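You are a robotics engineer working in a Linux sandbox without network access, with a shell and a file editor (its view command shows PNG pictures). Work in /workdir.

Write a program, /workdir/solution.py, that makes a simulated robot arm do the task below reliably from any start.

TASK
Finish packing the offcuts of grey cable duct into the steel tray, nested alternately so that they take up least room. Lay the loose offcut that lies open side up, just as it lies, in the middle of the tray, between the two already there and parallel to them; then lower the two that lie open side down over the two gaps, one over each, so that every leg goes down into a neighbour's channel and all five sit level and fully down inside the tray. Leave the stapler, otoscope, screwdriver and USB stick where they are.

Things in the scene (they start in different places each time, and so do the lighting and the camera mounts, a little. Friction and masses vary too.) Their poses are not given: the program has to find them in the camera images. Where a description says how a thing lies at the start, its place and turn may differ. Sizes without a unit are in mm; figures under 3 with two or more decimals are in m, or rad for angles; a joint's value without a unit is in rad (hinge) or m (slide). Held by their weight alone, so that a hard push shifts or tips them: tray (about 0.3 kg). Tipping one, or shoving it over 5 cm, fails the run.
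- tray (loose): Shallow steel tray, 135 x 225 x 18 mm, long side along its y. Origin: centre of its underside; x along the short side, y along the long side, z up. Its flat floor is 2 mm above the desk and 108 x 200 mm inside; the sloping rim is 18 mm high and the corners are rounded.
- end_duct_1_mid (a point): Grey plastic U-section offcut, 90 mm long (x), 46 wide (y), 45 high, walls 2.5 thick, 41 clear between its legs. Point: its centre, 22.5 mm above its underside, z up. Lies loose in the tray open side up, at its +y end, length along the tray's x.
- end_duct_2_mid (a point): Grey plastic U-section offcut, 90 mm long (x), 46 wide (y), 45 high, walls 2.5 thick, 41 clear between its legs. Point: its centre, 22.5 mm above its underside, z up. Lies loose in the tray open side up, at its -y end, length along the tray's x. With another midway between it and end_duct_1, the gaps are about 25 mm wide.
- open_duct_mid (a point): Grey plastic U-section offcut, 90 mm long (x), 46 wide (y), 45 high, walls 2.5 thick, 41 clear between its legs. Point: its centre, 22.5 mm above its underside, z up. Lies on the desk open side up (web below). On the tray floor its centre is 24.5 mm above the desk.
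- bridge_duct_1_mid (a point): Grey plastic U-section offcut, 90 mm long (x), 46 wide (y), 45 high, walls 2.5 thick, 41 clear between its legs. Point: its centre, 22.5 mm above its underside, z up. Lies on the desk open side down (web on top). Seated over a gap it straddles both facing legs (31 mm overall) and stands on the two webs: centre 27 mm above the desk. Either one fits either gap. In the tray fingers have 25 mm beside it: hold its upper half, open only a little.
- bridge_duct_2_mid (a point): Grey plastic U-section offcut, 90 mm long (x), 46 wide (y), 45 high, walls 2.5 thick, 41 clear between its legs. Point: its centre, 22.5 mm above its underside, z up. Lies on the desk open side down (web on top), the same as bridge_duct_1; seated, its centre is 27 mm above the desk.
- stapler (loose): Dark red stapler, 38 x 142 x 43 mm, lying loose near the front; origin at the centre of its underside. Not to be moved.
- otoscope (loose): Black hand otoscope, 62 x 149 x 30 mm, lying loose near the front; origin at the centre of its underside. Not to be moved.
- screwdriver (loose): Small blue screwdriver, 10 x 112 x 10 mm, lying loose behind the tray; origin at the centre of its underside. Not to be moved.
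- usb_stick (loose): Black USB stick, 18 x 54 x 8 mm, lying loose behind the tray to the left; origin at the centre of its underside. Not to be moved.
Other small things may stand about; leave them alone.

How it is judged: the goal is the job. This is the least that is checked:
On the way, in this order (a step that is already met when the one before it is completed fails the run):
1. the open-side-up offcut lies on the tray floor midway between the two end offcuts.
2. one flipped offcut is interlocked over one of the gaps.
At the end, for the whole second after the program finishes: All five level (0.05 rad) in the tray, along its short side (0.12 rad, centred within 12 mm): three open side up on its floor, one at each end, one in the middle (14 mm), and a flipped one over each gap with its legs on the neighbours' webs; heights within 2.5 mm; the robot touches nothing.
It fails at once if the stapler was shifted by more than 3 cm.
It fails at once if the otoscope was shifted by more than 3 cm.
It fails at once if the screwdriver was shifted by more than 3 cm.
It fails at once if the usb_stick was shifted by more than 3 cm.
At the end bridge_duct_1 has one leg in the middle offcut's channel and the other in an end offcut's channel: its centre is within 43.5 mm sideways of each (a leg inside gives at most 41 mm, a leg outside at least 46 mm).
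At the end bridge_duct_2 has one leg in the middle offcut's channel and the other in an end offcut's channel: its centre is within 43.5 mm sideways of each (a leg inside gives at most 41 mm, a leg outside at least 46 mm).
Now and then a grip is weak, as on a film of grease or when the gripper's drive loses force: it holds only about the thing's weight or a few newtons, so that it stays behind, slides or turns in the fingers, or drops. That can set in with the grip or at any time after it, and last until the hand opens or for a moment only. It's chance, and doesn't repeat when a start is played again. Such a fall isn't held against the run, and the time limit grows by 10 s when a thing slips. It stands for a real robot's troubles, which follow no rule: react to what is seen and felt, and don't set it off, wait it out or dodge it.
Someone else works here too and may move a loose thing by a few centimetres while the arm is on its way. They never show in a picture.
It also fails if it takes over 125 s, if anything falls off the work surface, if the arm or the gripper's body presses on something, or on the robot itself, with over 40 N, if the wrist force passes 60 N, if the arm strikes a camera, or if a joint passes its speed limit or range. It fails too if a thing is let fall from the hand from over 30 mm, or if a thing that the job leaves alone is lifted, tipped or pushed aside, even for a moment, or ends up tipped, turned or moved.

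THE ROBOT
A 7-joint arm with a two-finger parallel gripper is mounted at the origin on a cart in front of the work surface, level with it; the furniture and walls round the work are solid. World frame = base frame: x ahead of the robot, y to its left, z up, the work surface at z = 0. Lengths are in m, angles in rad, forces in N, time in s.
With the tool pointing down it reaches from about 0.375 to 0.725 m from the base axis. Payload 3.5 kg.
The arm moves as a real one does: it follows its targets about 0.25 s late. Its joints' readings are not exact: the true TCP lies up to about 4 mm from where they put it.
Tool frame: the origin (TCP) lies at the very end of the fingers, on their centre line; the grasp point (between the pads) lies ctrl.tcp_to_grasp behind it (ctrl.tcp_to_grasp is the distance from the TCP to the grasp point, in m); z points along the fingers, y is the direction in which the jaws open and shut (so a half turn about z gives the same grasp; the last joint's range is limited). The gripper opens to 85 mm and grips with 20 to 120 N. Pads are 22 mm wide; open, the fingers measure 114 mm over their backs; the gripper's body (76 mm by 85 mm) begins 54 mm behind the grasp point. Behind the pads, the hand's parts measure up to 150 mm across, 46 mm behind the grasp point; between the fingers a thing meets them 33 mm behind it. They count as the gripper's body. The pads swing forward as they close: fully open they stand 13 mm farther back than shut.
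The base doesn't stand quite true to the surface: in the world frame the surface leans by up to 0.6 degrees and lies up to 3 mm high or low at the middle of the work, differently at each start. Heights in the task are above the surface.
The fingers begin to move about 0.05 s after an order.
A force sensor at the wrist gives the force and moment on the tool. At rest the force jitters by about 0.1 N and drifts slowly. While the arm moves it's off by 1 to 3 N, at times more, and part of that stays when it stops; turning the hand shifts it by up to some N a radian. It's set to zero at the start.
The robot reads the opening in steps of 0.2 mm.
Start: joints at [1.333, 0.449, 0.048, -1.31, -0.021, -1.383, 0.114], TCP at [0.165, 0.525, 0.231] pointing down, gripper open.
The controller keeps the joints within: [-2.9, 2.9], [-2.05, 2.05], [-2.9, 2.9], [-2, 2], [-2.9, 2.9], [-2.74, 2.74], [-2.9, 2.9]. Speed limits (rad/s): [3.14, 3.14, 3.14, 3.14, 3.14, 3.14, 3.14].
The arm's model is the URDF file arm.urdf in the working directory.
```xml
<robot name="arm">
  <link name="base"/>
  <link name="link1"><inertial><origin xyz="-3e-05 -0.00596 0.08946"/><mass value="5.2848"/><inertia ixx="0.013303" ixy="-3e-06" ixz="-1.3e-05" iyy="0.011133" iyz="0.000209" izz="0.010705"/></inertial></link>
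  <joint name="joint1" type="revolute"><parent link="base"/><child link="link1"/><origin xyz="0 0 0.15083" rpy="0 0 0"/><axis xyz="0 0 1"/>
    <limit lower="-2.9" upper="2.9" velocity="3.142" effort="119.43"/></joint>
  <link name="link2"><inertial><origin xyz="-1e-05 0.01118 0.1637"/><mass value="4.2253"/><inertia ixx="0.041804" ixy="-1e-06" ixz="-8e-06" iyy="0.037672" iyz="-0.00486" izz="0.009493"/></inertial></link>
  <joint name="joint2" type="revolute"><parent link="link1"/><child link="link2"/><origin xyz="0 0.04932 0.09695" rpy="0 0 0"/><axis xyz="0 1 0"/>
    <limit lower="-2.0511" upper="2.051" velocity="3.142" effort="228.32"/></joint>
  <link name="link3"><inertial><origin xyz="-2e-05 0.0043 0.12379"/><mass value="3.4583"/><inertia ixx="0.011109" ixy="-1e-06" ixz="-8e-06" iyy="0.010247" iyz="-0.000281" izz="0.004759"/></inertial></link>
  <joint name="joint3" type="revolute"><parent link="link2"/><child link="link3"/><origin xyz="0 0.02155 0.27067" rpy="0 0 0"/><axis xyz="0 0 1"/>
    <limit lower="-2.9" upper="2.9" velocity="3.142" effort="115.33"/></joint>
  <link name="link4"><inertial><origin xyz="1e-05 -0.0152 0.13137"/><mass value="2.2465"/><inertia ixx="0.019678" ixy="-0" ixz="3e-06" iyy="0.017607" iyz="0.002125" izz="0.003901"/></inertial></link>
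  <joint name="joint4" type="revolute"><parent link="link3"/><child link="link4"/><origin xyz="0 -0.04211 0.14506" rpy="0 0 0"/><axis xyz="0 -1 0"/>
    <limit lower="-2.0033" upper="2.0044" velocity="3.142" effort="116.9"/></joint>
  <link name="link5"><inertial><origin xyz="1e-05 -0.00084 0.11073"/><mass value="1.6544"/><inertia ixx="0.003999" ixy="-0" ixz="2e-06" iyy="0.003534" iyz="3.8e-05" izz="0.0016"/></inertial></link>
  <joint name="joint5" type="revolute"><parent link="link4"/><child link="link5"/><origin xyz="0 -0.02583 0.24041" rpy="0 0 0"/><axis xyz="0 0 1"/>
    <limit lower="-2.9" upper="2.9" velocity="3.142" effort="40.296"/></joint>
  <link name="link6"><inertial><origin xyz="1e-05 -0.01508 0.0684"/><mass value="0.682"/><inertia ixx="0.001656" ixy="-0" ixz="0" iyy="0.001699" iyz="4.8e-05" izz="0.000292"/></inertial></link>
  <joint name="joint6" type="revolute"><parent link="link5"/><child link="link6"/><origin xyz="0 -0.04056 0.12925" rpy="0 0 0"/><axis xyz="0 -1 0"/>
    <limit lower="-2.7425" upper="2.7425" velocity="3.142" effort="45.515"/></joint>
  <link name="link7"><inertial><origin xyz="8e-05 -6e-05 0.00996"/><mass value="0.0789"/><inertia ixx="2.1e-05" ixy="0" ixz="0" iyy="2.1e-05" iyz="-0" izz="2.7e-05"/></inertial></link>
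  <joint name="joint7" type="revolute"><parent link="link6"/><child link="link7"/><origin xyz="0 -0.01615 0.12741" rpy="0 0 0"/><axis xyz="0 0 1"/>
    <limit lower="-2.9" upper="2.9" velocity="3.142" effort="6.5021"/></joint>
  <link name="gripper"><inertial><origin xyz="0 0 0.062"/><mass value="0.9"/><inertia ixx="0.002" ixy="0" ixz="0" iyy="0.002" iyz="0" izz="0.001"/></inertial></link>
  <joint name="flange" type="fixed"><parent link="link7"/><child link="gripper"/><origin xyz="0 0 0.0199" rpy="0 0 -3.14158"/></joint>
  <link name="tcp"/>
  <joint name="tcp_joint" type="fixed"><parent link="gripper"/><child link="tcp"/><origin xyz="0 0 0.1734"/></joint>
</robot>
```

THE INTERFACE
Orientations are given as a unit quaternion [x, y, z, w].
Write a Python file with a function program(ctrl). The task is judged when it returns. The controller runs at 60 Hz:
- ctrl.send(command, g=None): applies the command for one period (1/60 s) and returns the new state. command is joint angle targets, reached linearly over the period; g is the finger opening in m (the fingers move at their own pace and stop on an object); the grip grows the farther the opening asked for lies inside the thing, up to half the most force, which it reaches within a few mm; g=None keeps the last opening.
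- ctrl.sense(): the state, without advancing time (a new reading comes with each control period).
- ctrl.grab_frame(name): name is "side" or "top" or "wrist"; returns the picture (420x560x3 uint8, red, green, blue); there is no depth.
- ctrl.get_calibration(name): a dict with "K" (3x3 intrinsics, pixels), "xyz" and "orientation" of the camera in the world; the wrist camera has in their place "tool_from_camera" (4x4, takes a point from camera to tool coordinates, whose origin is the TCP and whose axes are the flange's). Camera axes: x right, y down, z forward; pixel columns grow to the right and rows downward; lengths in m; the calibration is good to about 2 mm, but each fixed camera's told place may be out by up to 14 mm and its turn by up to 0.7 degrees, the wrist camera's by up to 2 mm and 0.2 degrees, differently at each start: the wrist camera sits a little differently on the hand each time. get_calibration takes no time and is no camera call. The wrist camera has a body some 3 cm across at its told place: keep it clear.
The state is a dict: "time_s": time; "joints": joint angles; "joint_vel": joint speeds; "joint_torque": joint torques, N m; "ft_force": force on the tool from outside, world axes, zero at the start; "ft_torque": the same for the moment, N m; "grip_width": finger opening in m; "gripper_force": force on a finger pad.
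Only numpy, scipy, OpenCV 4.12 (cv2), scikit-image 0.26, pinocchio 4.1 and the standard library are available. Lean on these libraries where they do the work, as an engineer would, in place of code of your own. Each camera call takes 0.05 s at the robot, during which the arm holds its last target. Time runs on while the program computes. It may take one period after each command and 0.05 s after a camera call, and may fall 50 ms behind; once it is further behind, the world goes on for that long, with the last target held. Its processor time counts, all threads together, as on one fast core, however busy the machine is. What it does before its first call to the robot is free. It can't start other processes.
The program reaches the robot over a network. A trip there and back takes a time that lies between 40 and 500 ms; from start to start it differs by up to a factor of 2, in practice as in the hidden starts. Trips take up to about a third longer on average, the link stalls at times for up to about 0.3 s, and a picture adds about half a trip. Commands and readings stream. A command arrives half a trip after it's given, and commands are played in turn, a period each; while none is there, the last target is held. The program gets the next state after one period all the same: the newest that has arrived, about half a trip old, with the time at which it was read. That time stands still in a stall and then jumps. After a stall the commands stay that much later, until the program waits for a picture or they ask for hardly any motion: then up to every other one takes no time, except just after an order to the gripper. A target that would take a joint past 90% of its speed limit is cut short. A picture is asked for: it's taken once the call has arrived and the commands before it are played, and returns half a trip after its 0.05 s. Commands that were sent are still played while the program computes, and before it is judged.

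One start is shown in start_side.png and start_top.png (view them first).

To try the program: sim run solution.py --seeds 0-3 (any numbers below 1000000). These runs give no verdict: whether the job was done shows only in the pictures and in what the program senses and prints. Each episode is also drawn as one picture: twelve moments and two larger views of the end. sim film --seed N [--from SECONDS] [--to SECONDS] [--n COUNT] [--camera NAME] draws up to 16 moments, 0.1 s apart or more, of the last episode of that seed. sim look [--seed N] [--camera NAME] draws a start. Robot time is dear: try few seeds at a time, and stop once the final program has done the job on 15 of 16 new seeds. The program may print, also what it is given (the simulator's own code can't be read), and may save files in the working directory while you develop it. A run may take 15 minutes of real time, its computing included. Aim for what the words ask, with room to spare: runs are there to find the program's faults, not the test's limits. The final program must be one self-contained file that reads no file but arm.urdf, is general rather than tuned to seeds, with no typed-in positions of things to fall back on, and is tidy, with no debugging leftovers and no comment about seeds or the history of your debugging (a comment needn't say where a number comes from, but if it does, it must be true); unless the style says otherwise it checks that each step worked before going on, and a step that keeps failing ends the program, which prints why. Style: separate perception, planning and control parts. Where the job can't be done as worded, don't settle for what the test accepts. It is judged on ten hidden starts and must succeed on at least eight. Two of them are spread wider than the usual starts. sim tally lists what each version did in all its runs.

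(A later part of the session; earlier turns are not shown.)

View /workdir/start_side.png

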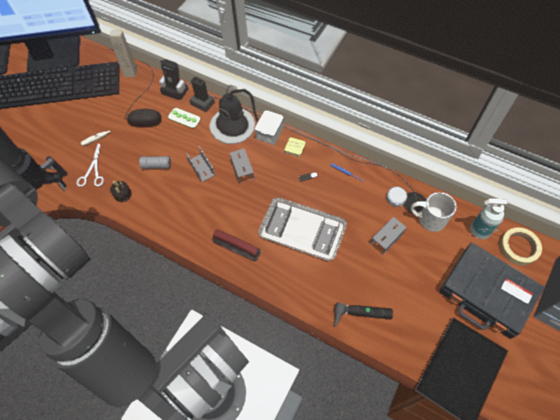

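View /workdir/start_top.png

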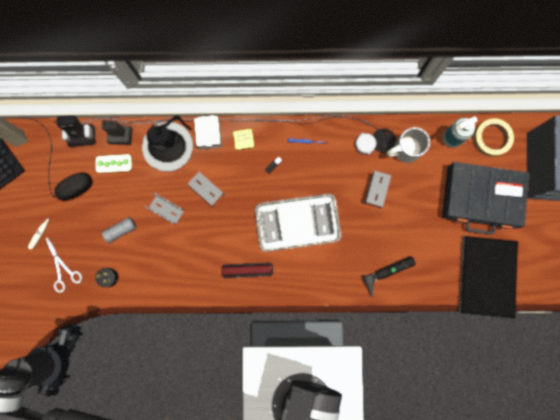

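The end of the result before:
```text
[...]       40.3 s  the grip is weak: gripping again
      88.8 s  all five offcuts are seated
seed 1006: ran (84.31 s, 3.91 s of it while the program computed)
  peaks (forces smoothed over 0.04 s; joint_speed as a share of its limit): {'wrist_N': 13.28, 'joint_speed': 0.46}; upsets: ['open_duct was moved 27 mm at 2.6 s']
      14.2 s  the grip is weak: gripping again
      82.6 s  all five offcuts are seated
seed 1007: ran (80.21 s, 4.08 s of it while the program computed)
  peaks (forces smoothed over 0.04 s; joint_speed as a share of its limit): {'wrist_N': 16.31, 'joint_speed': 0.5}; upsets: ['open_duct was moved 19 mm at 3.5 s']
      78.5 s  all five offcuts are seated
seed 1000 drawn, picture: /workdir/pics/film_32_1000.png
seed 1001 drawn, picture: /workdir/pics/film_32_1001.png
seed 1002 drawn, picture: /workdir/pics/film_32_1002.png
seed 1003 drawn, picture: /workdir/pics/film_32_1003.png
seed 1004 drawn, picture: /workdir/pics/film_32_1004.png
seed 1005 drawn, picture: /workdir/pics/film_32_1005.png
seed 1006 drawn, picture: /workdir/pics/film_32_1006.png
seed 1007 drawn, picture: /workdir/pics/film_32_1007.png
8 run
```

```bash
cd /workdir; sim run solution.py --seeds 1008-1015 | grep -v "is filled\|printed\|drawn"; python - <<'E'
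import cv2,glob,numpy as np
ims=[]
for s in range(1000,1016):
    im=cv2.imread(sorted(glob.glob(f'pics/film_*_{s}.png'))[-1])[675:]
    w=cv2.convertScaleAbs(im[30:320,50:500],alpha=1.5);cv2.putText(w,str(s),(5,20),0,.7,(255,255,255),2);ims.append(w)
cv2.imwrite('m.png',np.vstack([np.hstack(ims[i:i+4]) for i in range(0,16,4)]))
ims=[]
for s in range(1000,1016):
    im=cv2.imread(sorted(glob.glob(f'pics/film_*_{s}.png'))[-1]);ims.append(cv2.convertScaleAbs(im[675+100:675+350,680:1160],alpha=1.4))
cv2.imwrite('m2.png',np.vstack([np.hstack(ims[i:i+4]) for i in range(0,16,4)]))
E
sim tally
```

View /workdir/m.png

View /workdir/m2.png

```text
seed 1008: ran (79.93 s, 4.28 s of it while the program computed)
  peaks (forces smoothed over 0.04 s; joint_speed as a share of its limit): {'wrist_N': 12.1, 'joint_speed': 0.48}; upsets: ['open_duct was moved 19 mm at 1.9 s']
      78.1 s  all five offcuts are seated
seed 1009: ran (79.34 s, 3.04 s of it while the program computed)
  peaks (forces smoothed over 0.04 s; joint_speed as a share of its limit): {'wrist_N': 22.81, 'joint_speed': 0.34}; upsets: ['open_duct was moved 32 mm at 5.6 s']
      77.6 s  all five offcuts are seated
seed 1010: ran (78.99 s, 3.67 s of it while the program computed)
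  peaks (forces smoothed over 0.04 s; joint_speed as a share of its limit): {'wrist_N': 19.8, 'joint_speed': 0.48}
      77.2 s  all five offcuts are seated
seed 1011: ran (84.29 s, 4.03 s of it while the program computed)
  peaks (forces smoothed over 0.04 s; joint_speed as a share of its limit): {'wrist_N': 21.28, 'joint_speed': 0.5}; upsets: ['open_duct was moved 32 mm at 2.6 s']
      82.6 s  all five offcuts are seated
seed 1012: ran (84.37 s, 5.43 s of it while the program computed)
  peaks (forces smoothed over 0.04 s; joint_speed as a share of its limit): {'wrist_N': 13.81, 'joint_speed': 0.48}
      82.7 s  all five offcuts are seated
seed 1013: ran (86.33 s, 3.73 s of it while the program computed)
  peaks (forces smoothed over 0.04 s; joint_speed as a share of its limit): {'wrist_N': 16.45, 'joint_speed': 0.29}; upsets: ['open_duct was moved 30 mm at 2.9 s']
      84.5 s  all five offcuts are seated
seed 1014: ran (87.12 s, 4.28 s of it while the program computed)
  peaks (forces smoothed over 0.04 s; joint_speed as a share of its limit): {'wrist_N': 12.77, 'joint_speed': 0.28}
      10.8 s  place 0: the offcut is not where it was expected
      85.5 s  all five offcuts are seated
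seed 1015: ran (85.78 s, 5.09 s of it while the program computed)
  peaks (forces smoothed over 0.04 s; joint_speed as a share of its limit): {'wrist_N': 18.02, 'joint_speed': 0.5}; upsets: ['open_duct was moved 29 mm at 2.4 s']
      84.0 s  all five offcuts are seated
8 run
version 1, dev/p0.py: 1 runs, on seeds 0; peak wrist force 0 N, highest fall 0 mm, largest shift of a thing to be left alone 0 mm
version 2, dev/p1.py: 3 runs, on seeds 0,2,4; peak wrist force 2 N, highest fall 0 mm, largest shift of a thing to be left alone 0 mm
version 3, dev/run.py: 1 runs, on seeds 4; peak wrist force 43 N, highest fall 0 mm, largest shift of a thing to be left alone 0 mm
version 4, dev/run.py: 3 runs, on seeds 2,11,20; peak wrist force 18 N, highest fall 0 mm, largest shift of a thing to be left alone 0 mm
version 5, dev/run.py: 4 runs, on seeds 7,11,15,20; peak wrist force 24 N, highest fall 0 mm, largest shift of a thing to be left alone 0 mm
version 6, dev/run_drop.py: 1 runs, on seeds 3; peak wrist force 12 N, highest fall 14 mm, largest shift of a thing to be left alone 0 mm
version 7, dev/run_drop.py: 2 runs, on seeds 3,5; peak wrist force 16 N, highest fall 45 mm, largest shift of a thing to be left alone 0 mm
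version 8, dev/run.py: 8 runs, on seeds 9-10,13,23,63,68,76,90; peak wrist force 23 N, highest fall 45 mm, largest shift of a thing to be left alone 0 mm
version 9, dev/run_drop.py: 1 runs, on seeds 6; peak wrist force 16 N, highest fall 51 mm, largest shift of a thing to be left alone 0 mm
version 10, solution.py as it stands: 16 runs, on seeds 1000-1015; peak wrist force 27 N, highest fall 1 mm, largest shift of a thing to be left alone 0 mm
```

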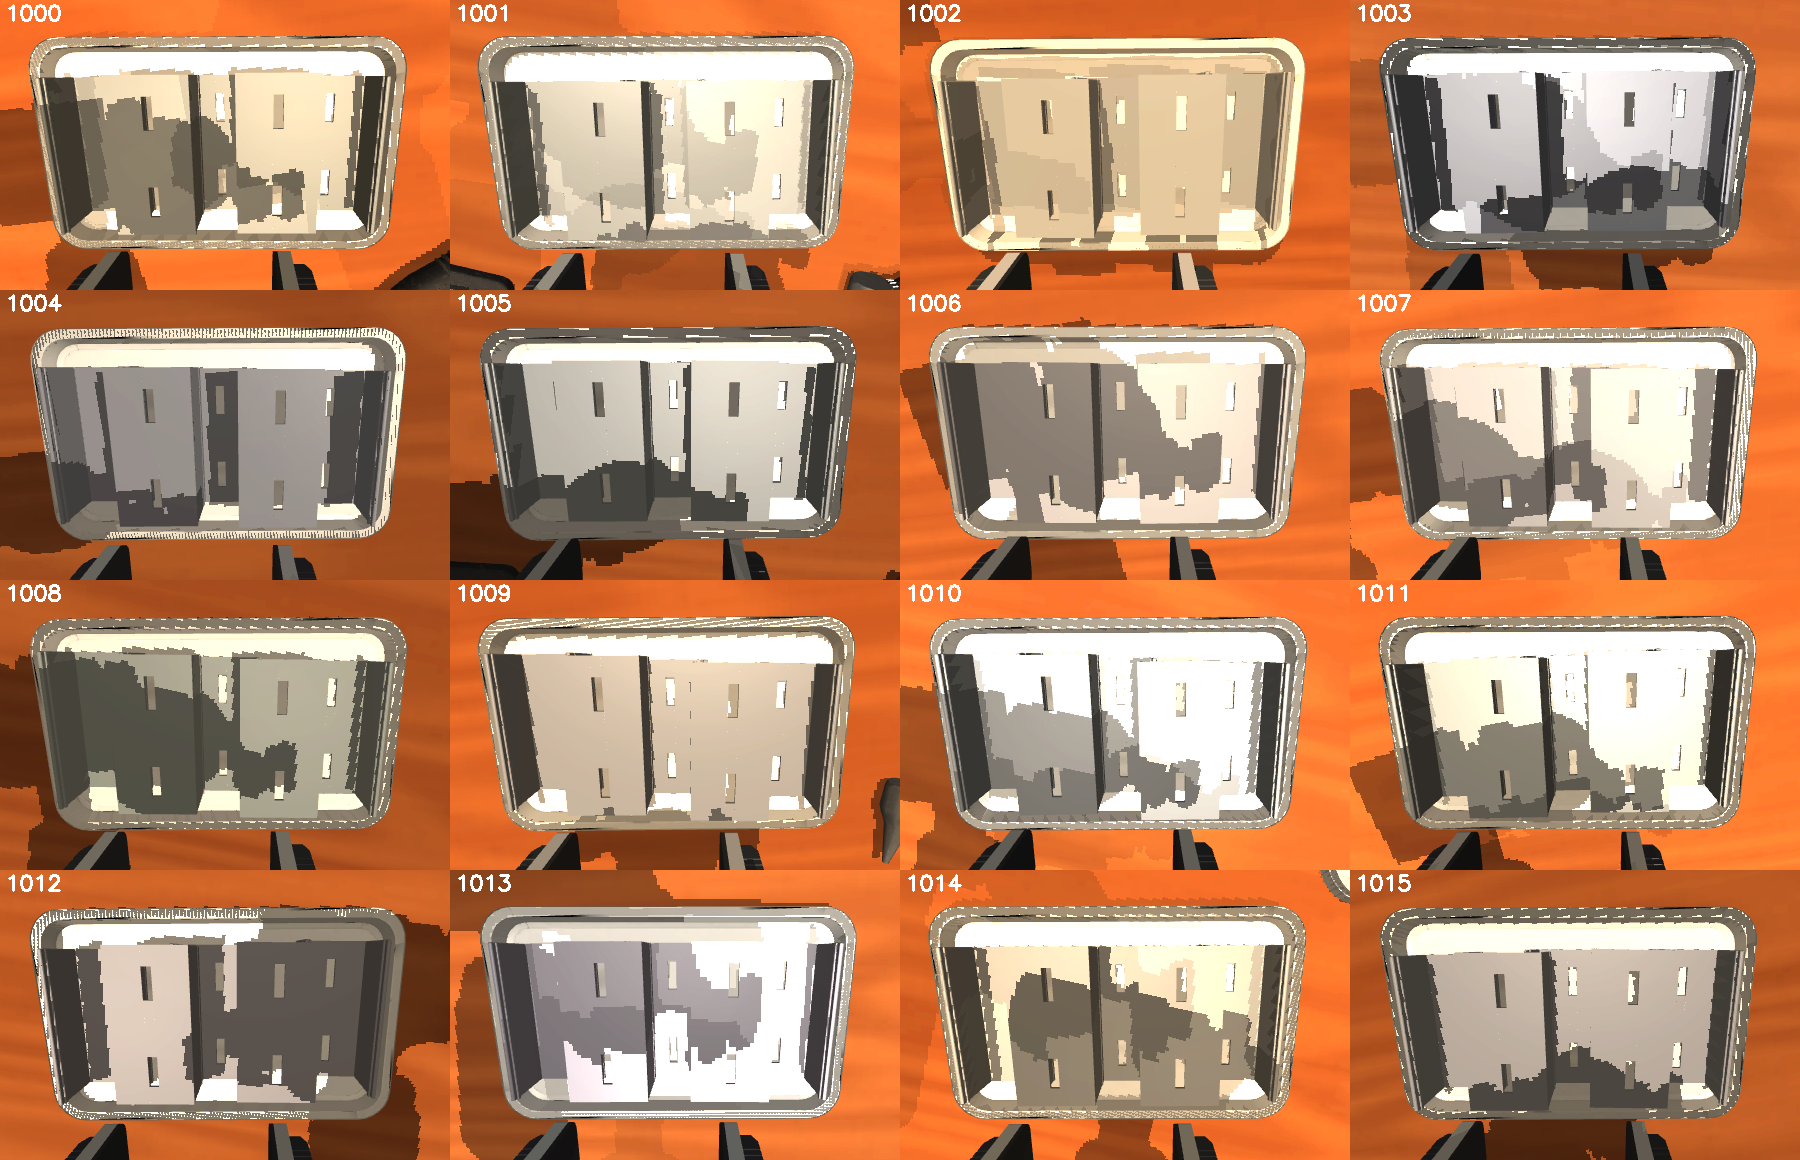

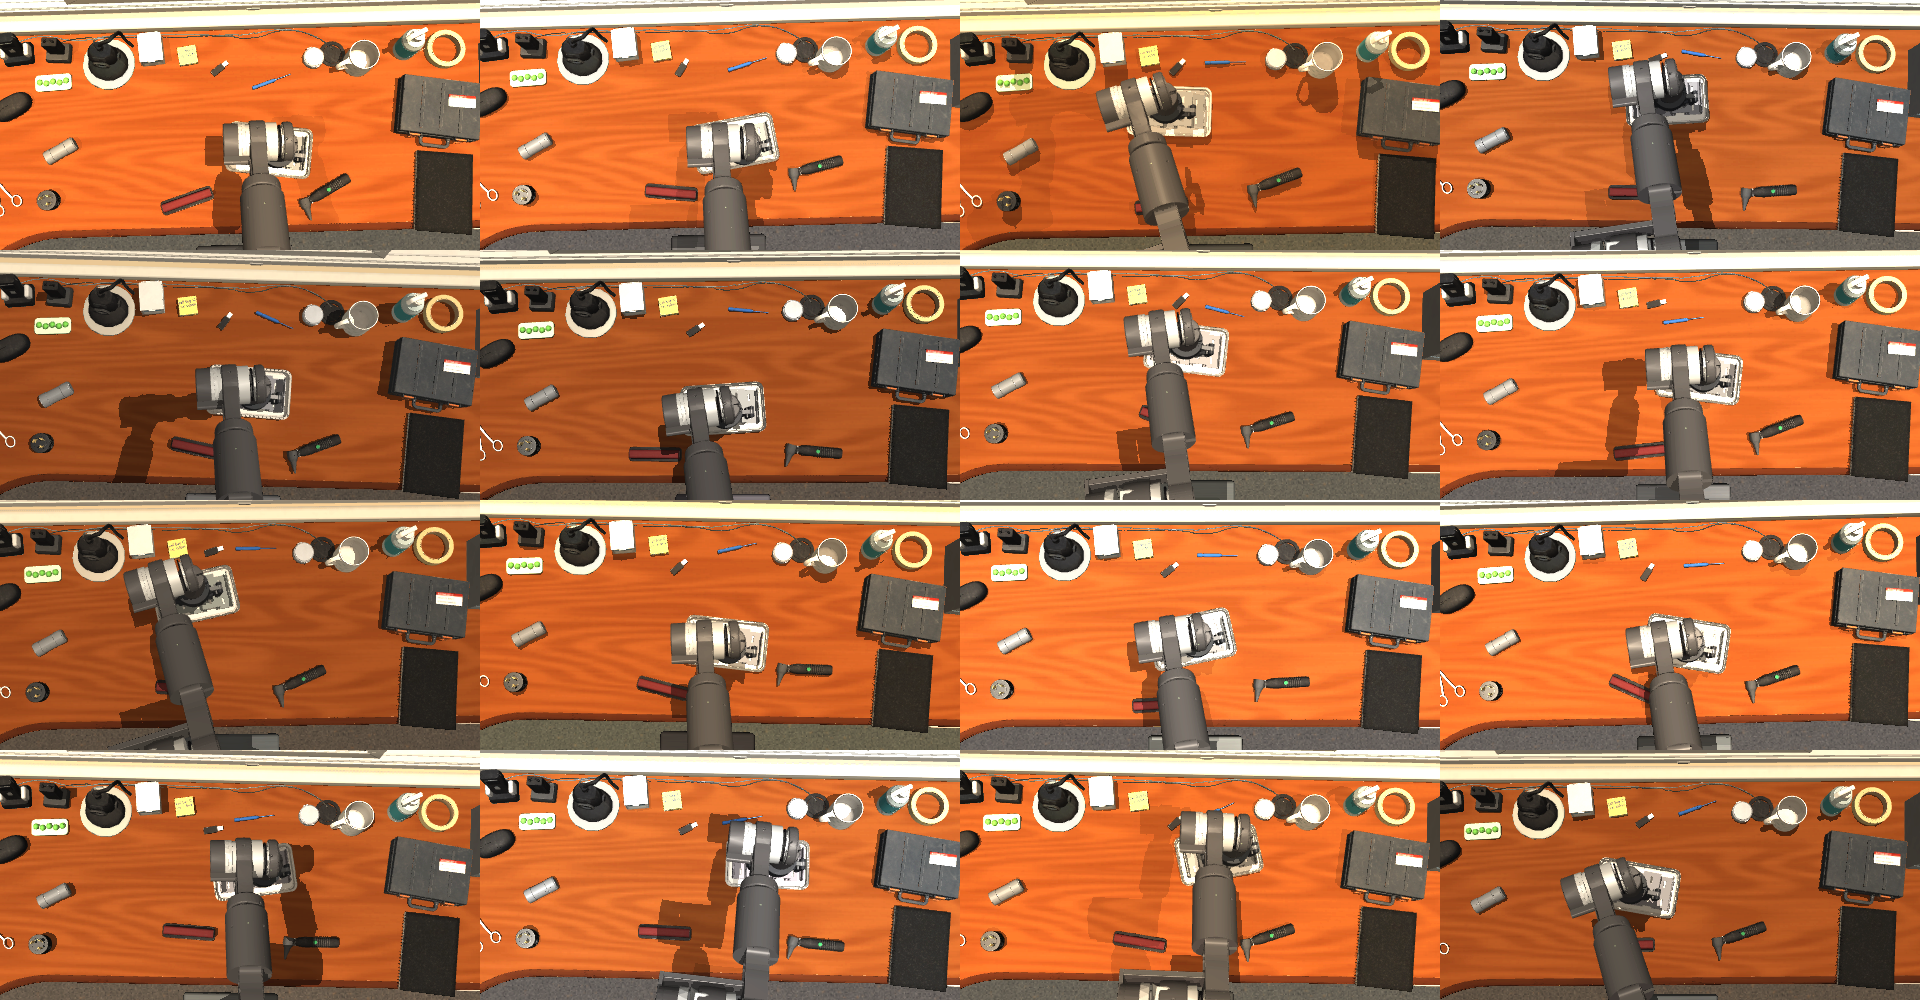

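```bash
cd /workdir; p=$(sim film --seed 1014 --from 6 --to 15 --n 12 --camera wrist | awk '{print $2}'); cp $p m.png; p=$(sim look --seed 1014 --camera top | awk '{print $2}'); cp $p m2.png; sed -n 1,75p solution.py
```

View /workdir/m.png

View /workdir/m2.png

```text
"""Nest five cable-duct offcuts in a steel tray.

Perception finds the tray and the loose offcuts roughly in the top camera and then fits edge
models of them to wrist pictures. Planning turns those poses into seats, grasps and joint
paths. Control streams the paths while it watches the wrist force and the grip. The job, at
the end of the file, runs look - pick - look - place - check for each offcut.

Poses are 4x4 matrices. An offcut's frame has its origin at its centre, x along its length
and z towards its open side.
"""
import itertools
from dataclasses import dataclass
from functools import cached_property

import cv2
import numpy as np
import pinocchio as pin
from scipy.interpolate import CubicSpline
from scipy.spatial.transform import Rotation

# ------------------------------------------------------------------------------ geometry

RATE = 60                               # control periods a second
LENGTH, WIDTH, HEIGHT, WALL = 0.090, 0.046, 0.045, 0.0025
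SLOT_CENTRE, SLOT_LENGTH, SLOT_WIDTH = 0.025, 0.018, 0.0055
TRAY_WIDTH, TRAY_LENGTH, TRAY_RIM, TRAY_FLOOR = 0.135, 0.225, 0.018, 0.002
PITCH = WIDTH + 0.025                   # between neighbouring open-side-up offcuts
OPEN_UP, OPEN_DOWN = 0.0, np.pi         # an offcut's roll about its length


def make_pose(xyz, yaw=0.0, roll=0.0, pitch=0.0):
    pose = np.eye(4)
    pose[:3, :3] = pin.rpy.rpyToMatrix(roll, pitch, yaw)
    pose[:3, 3] = xyz
    return pose


def shifted(pose, offset):
    """The pose moved by an offset given in world axes."""
    return make_pose(offset) @ pose


def transform(pose, points):
    return points @ pose[:3, :3].T + pose[:3, 3]


def yaw_of(pose):
    return np.arctan2(pose[1, 0], pose[0, 0])


def wrap_half_turn(angle):
    """The angle modulo a half turn, between -pi/2 and pi/2."""
    return (angle + np.pi / 2) % np.pi - np.pi / 2


def tilt_of(pose):
    """The angle between the pose's z axis and the vertical, up or down."""
    return np.arccos(min(1.0, abs(pose[2, 2])))


def distance(a, b):
    """The horizontal distance between two poses."""
    return np.linalg.norm(a[:2, 3] - b[:2, 3])


# ---------------------------------------------------------------------------- perception

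class EdgeModel:
    """Points along a thing's edges, and the boxes it is made of.

    Each edge is (start, end, normal of one face, normal of the other, bend), where bend is
    1 for an outer corner, -1 for an inner corner and 0 for an outline on a single face.
    """

    def __init__(self, edges, boxes, spacing):
```

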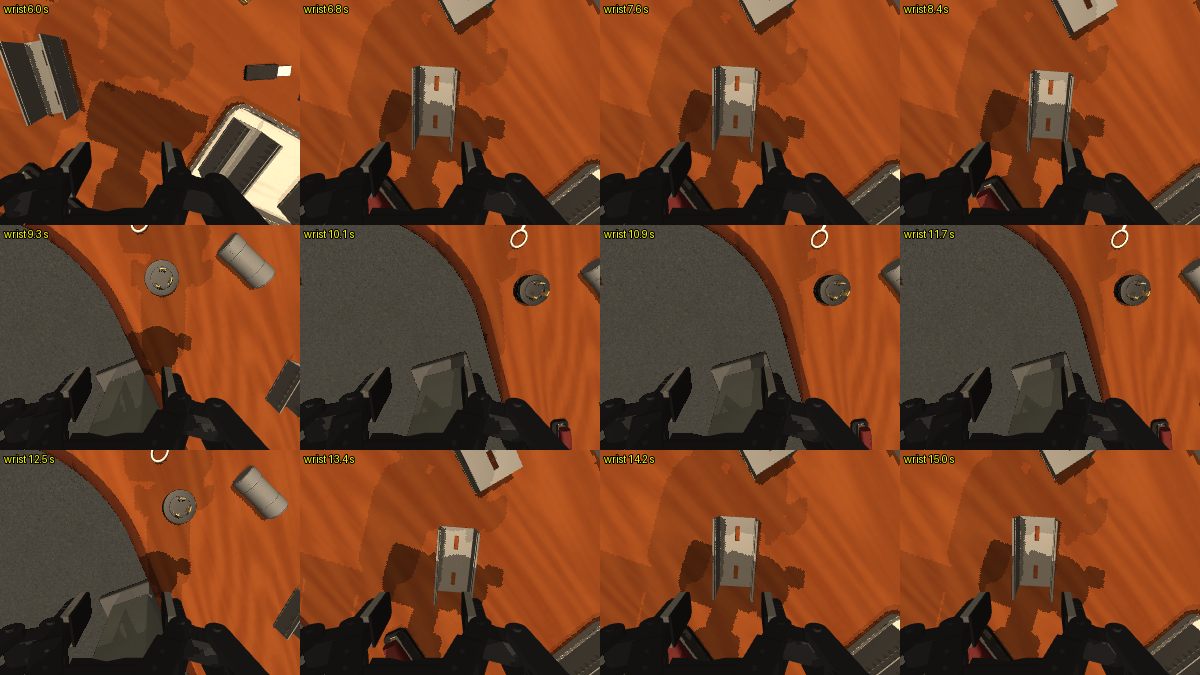

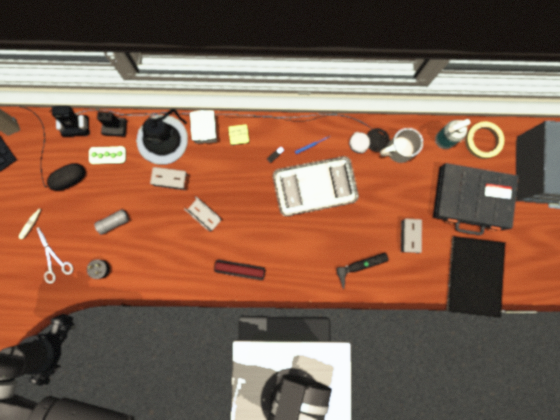

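```bash
cd /workdir; cat > dev/t9.py <<'E'
import sys;sys.path.insert(0,'.')
import pickle,glob,numpy as np,time,cv2,solution as S
from solution import *
cv2.setNumThreads(1);rng=np.random.default_rng(0);n=0;bad=[];T=0;margin=[]
for f in sorted(glob.glob('dev/rec/*.pkl')+glob.glob('dev/old/*.pkl')):
    R=pickle.load(open(f,'rb'))
    for j,tag,k,p,s in R['fits']:
        if tag!='locate' or s<.7 or tilt_of(p)>.05 or R['views'][j][2][2,3]>.11: continue
        v=View(*R['views'][j][:4]);up=p[2,2]>0
        for r in range(12 if up else 2):
            d=rng.uniform(-1,1,3)*(.03,.03,.005)+(0,0,.002);y=yaw_of(p)+rng.uniform(-.2,.2);t=time.time()
            fs=[find_level(v,make_pose(p[:3,3]+d,y,roll),LYING_LEVEL,[]) for roll in (0,np.pi)];T+=time.time()-t
            b=best_of(*fs);n+=1;margin.append((fs[0].score-fs[1].score)*(1 if up else -1))
            if (b.pose[2,2]>0)!=up or b.score<.59 or distance(b.pose,p)>.003: bad.append((f[-9:-4],j,bool(up),round(d[2]*1e3,1),[round(float(x.score),2) for x in fs],round(distance(b.pose,p)*1e3,1)))
print(n,len(bad),T/n,np.sort(margin)[:12].round(2));print(*bad,sep='\n')
E
OMP_NUM_THREADS=1 python dev/t9.py
```

```text
264 2 0.26570485667748883 [-0.06 -0.05  0.05  0.06  0.15  0.16  0.17  0.17  0.17  0.17  0.17  0.17]
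('31247', 1, True, np.float64(6.8), [0.88, 0.93], np.float64(93.1))
('31247', 5, True, np.float64(3.0), [0.88, 0.94], np.float64(93.5))
```

```bash
cd /workdir; (cat dev/run.py; cat <<'E'
VERBOSE=True
def _stop(self,*a): print(self.tray[:3,3],[o.pose[:3,3] for o in self.loose],[yaw_of(o.pose) for o in self.loose]); raise GiveUp('dev')
Job.handle=_stop; Job.search_desk=_stop
E
) > dev/run_look.py; sim run dev/run_look.py --seeds 1014
```

```text
seed 1014: ran (9.19 s, 1.13 s of it while the program computed)
  peaks (forces smoothed over 0.04 s; joint_speed as a share of its limit): {'wrist_N': 1.18, 'joint_speed': 0.28}
  printed:
    dev/rec/31843.pkl
          7.425 locate 0 [491.9 249.7  19.6] [ 0.004 -0.     0.854] 0.9
    [ 0.5785615  -0.05876506 -0.00060955] [array([0.49190346, 0.24965663, 0.01960331]), array([0.59  , 0.355 , 0.0225]), array([ 0.4425, -0.3225,  0.0225])] [np.float64(0.8542506498689094), np.float64(1.4398966328953215), np.float64(0.0)]
       7.4 s  stopped: dev
seed 1014 drawn, picture: /workdir/pics/film_41_1014.png
1 run
```

```bash
cd /workdir; cat > dev/t10.py <<'E'
import sys;sys.path.insert(0,'.')
import pickle,numpy as np,cv2
from solution import *
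R=pickle.load(open('dev/rec/31843.pkl','rb'));v=View(*R['views'][1][:4]);p=[f[3] for f in R['fits'] if f[1]=='locate'][0]
g=v.tool@make_pose((.015,0,0));print(g[:3,3],yaw_of(g));rng=np.random.default_rng(1);sc=[]
row=[f[3] for f in R['fits'] if f[1]=='row']
for r in range(150):
    d=rng.uniform(-1,1,3)*(.004,.004,.002)
    fs=[find_level(v,make_pose(np.r_[g[:2,3],.022]+d,yaw_of(g)+rng.uniform(-.02,.02),roll),LYING_LEVEL,row) for roll in (0,np.pi)]
    sc.append([f.score for f in fs])
    if fs[0].score<.8: print(np.round(sc[-1],2),(fs[0].pose-p)[:3,3].round(4),round(yaw_of(fs[0].pose)-yaw_of(p),3))
print(np.min(sc,0),np.max(sc,0))
E
OMP_NUM_THREADS=1 python dev/t10.py
```

```text
[0.49088431 0.25069234 0.09238843] 0.9128814179780589
[0.8944387  0.44205235] [0.89679065 0.52927007]
```

```bash
cd /workdir; rm -rf m.png m2.png rect.png __pycache__; sim tally | grep solution.py; grep -nE "open\(|pickle|dprint|seed" solution.py; ls
```

```text
version 10, solution.py as it stands: 16 runs, on seeds 1000-1015; peak wrist force 27 N, highest fall 1 mm, largest shift of a thing to be left alone 0 mm
arm.urdf
dev
pics
solution.py
start_side.png
start_top.png
```

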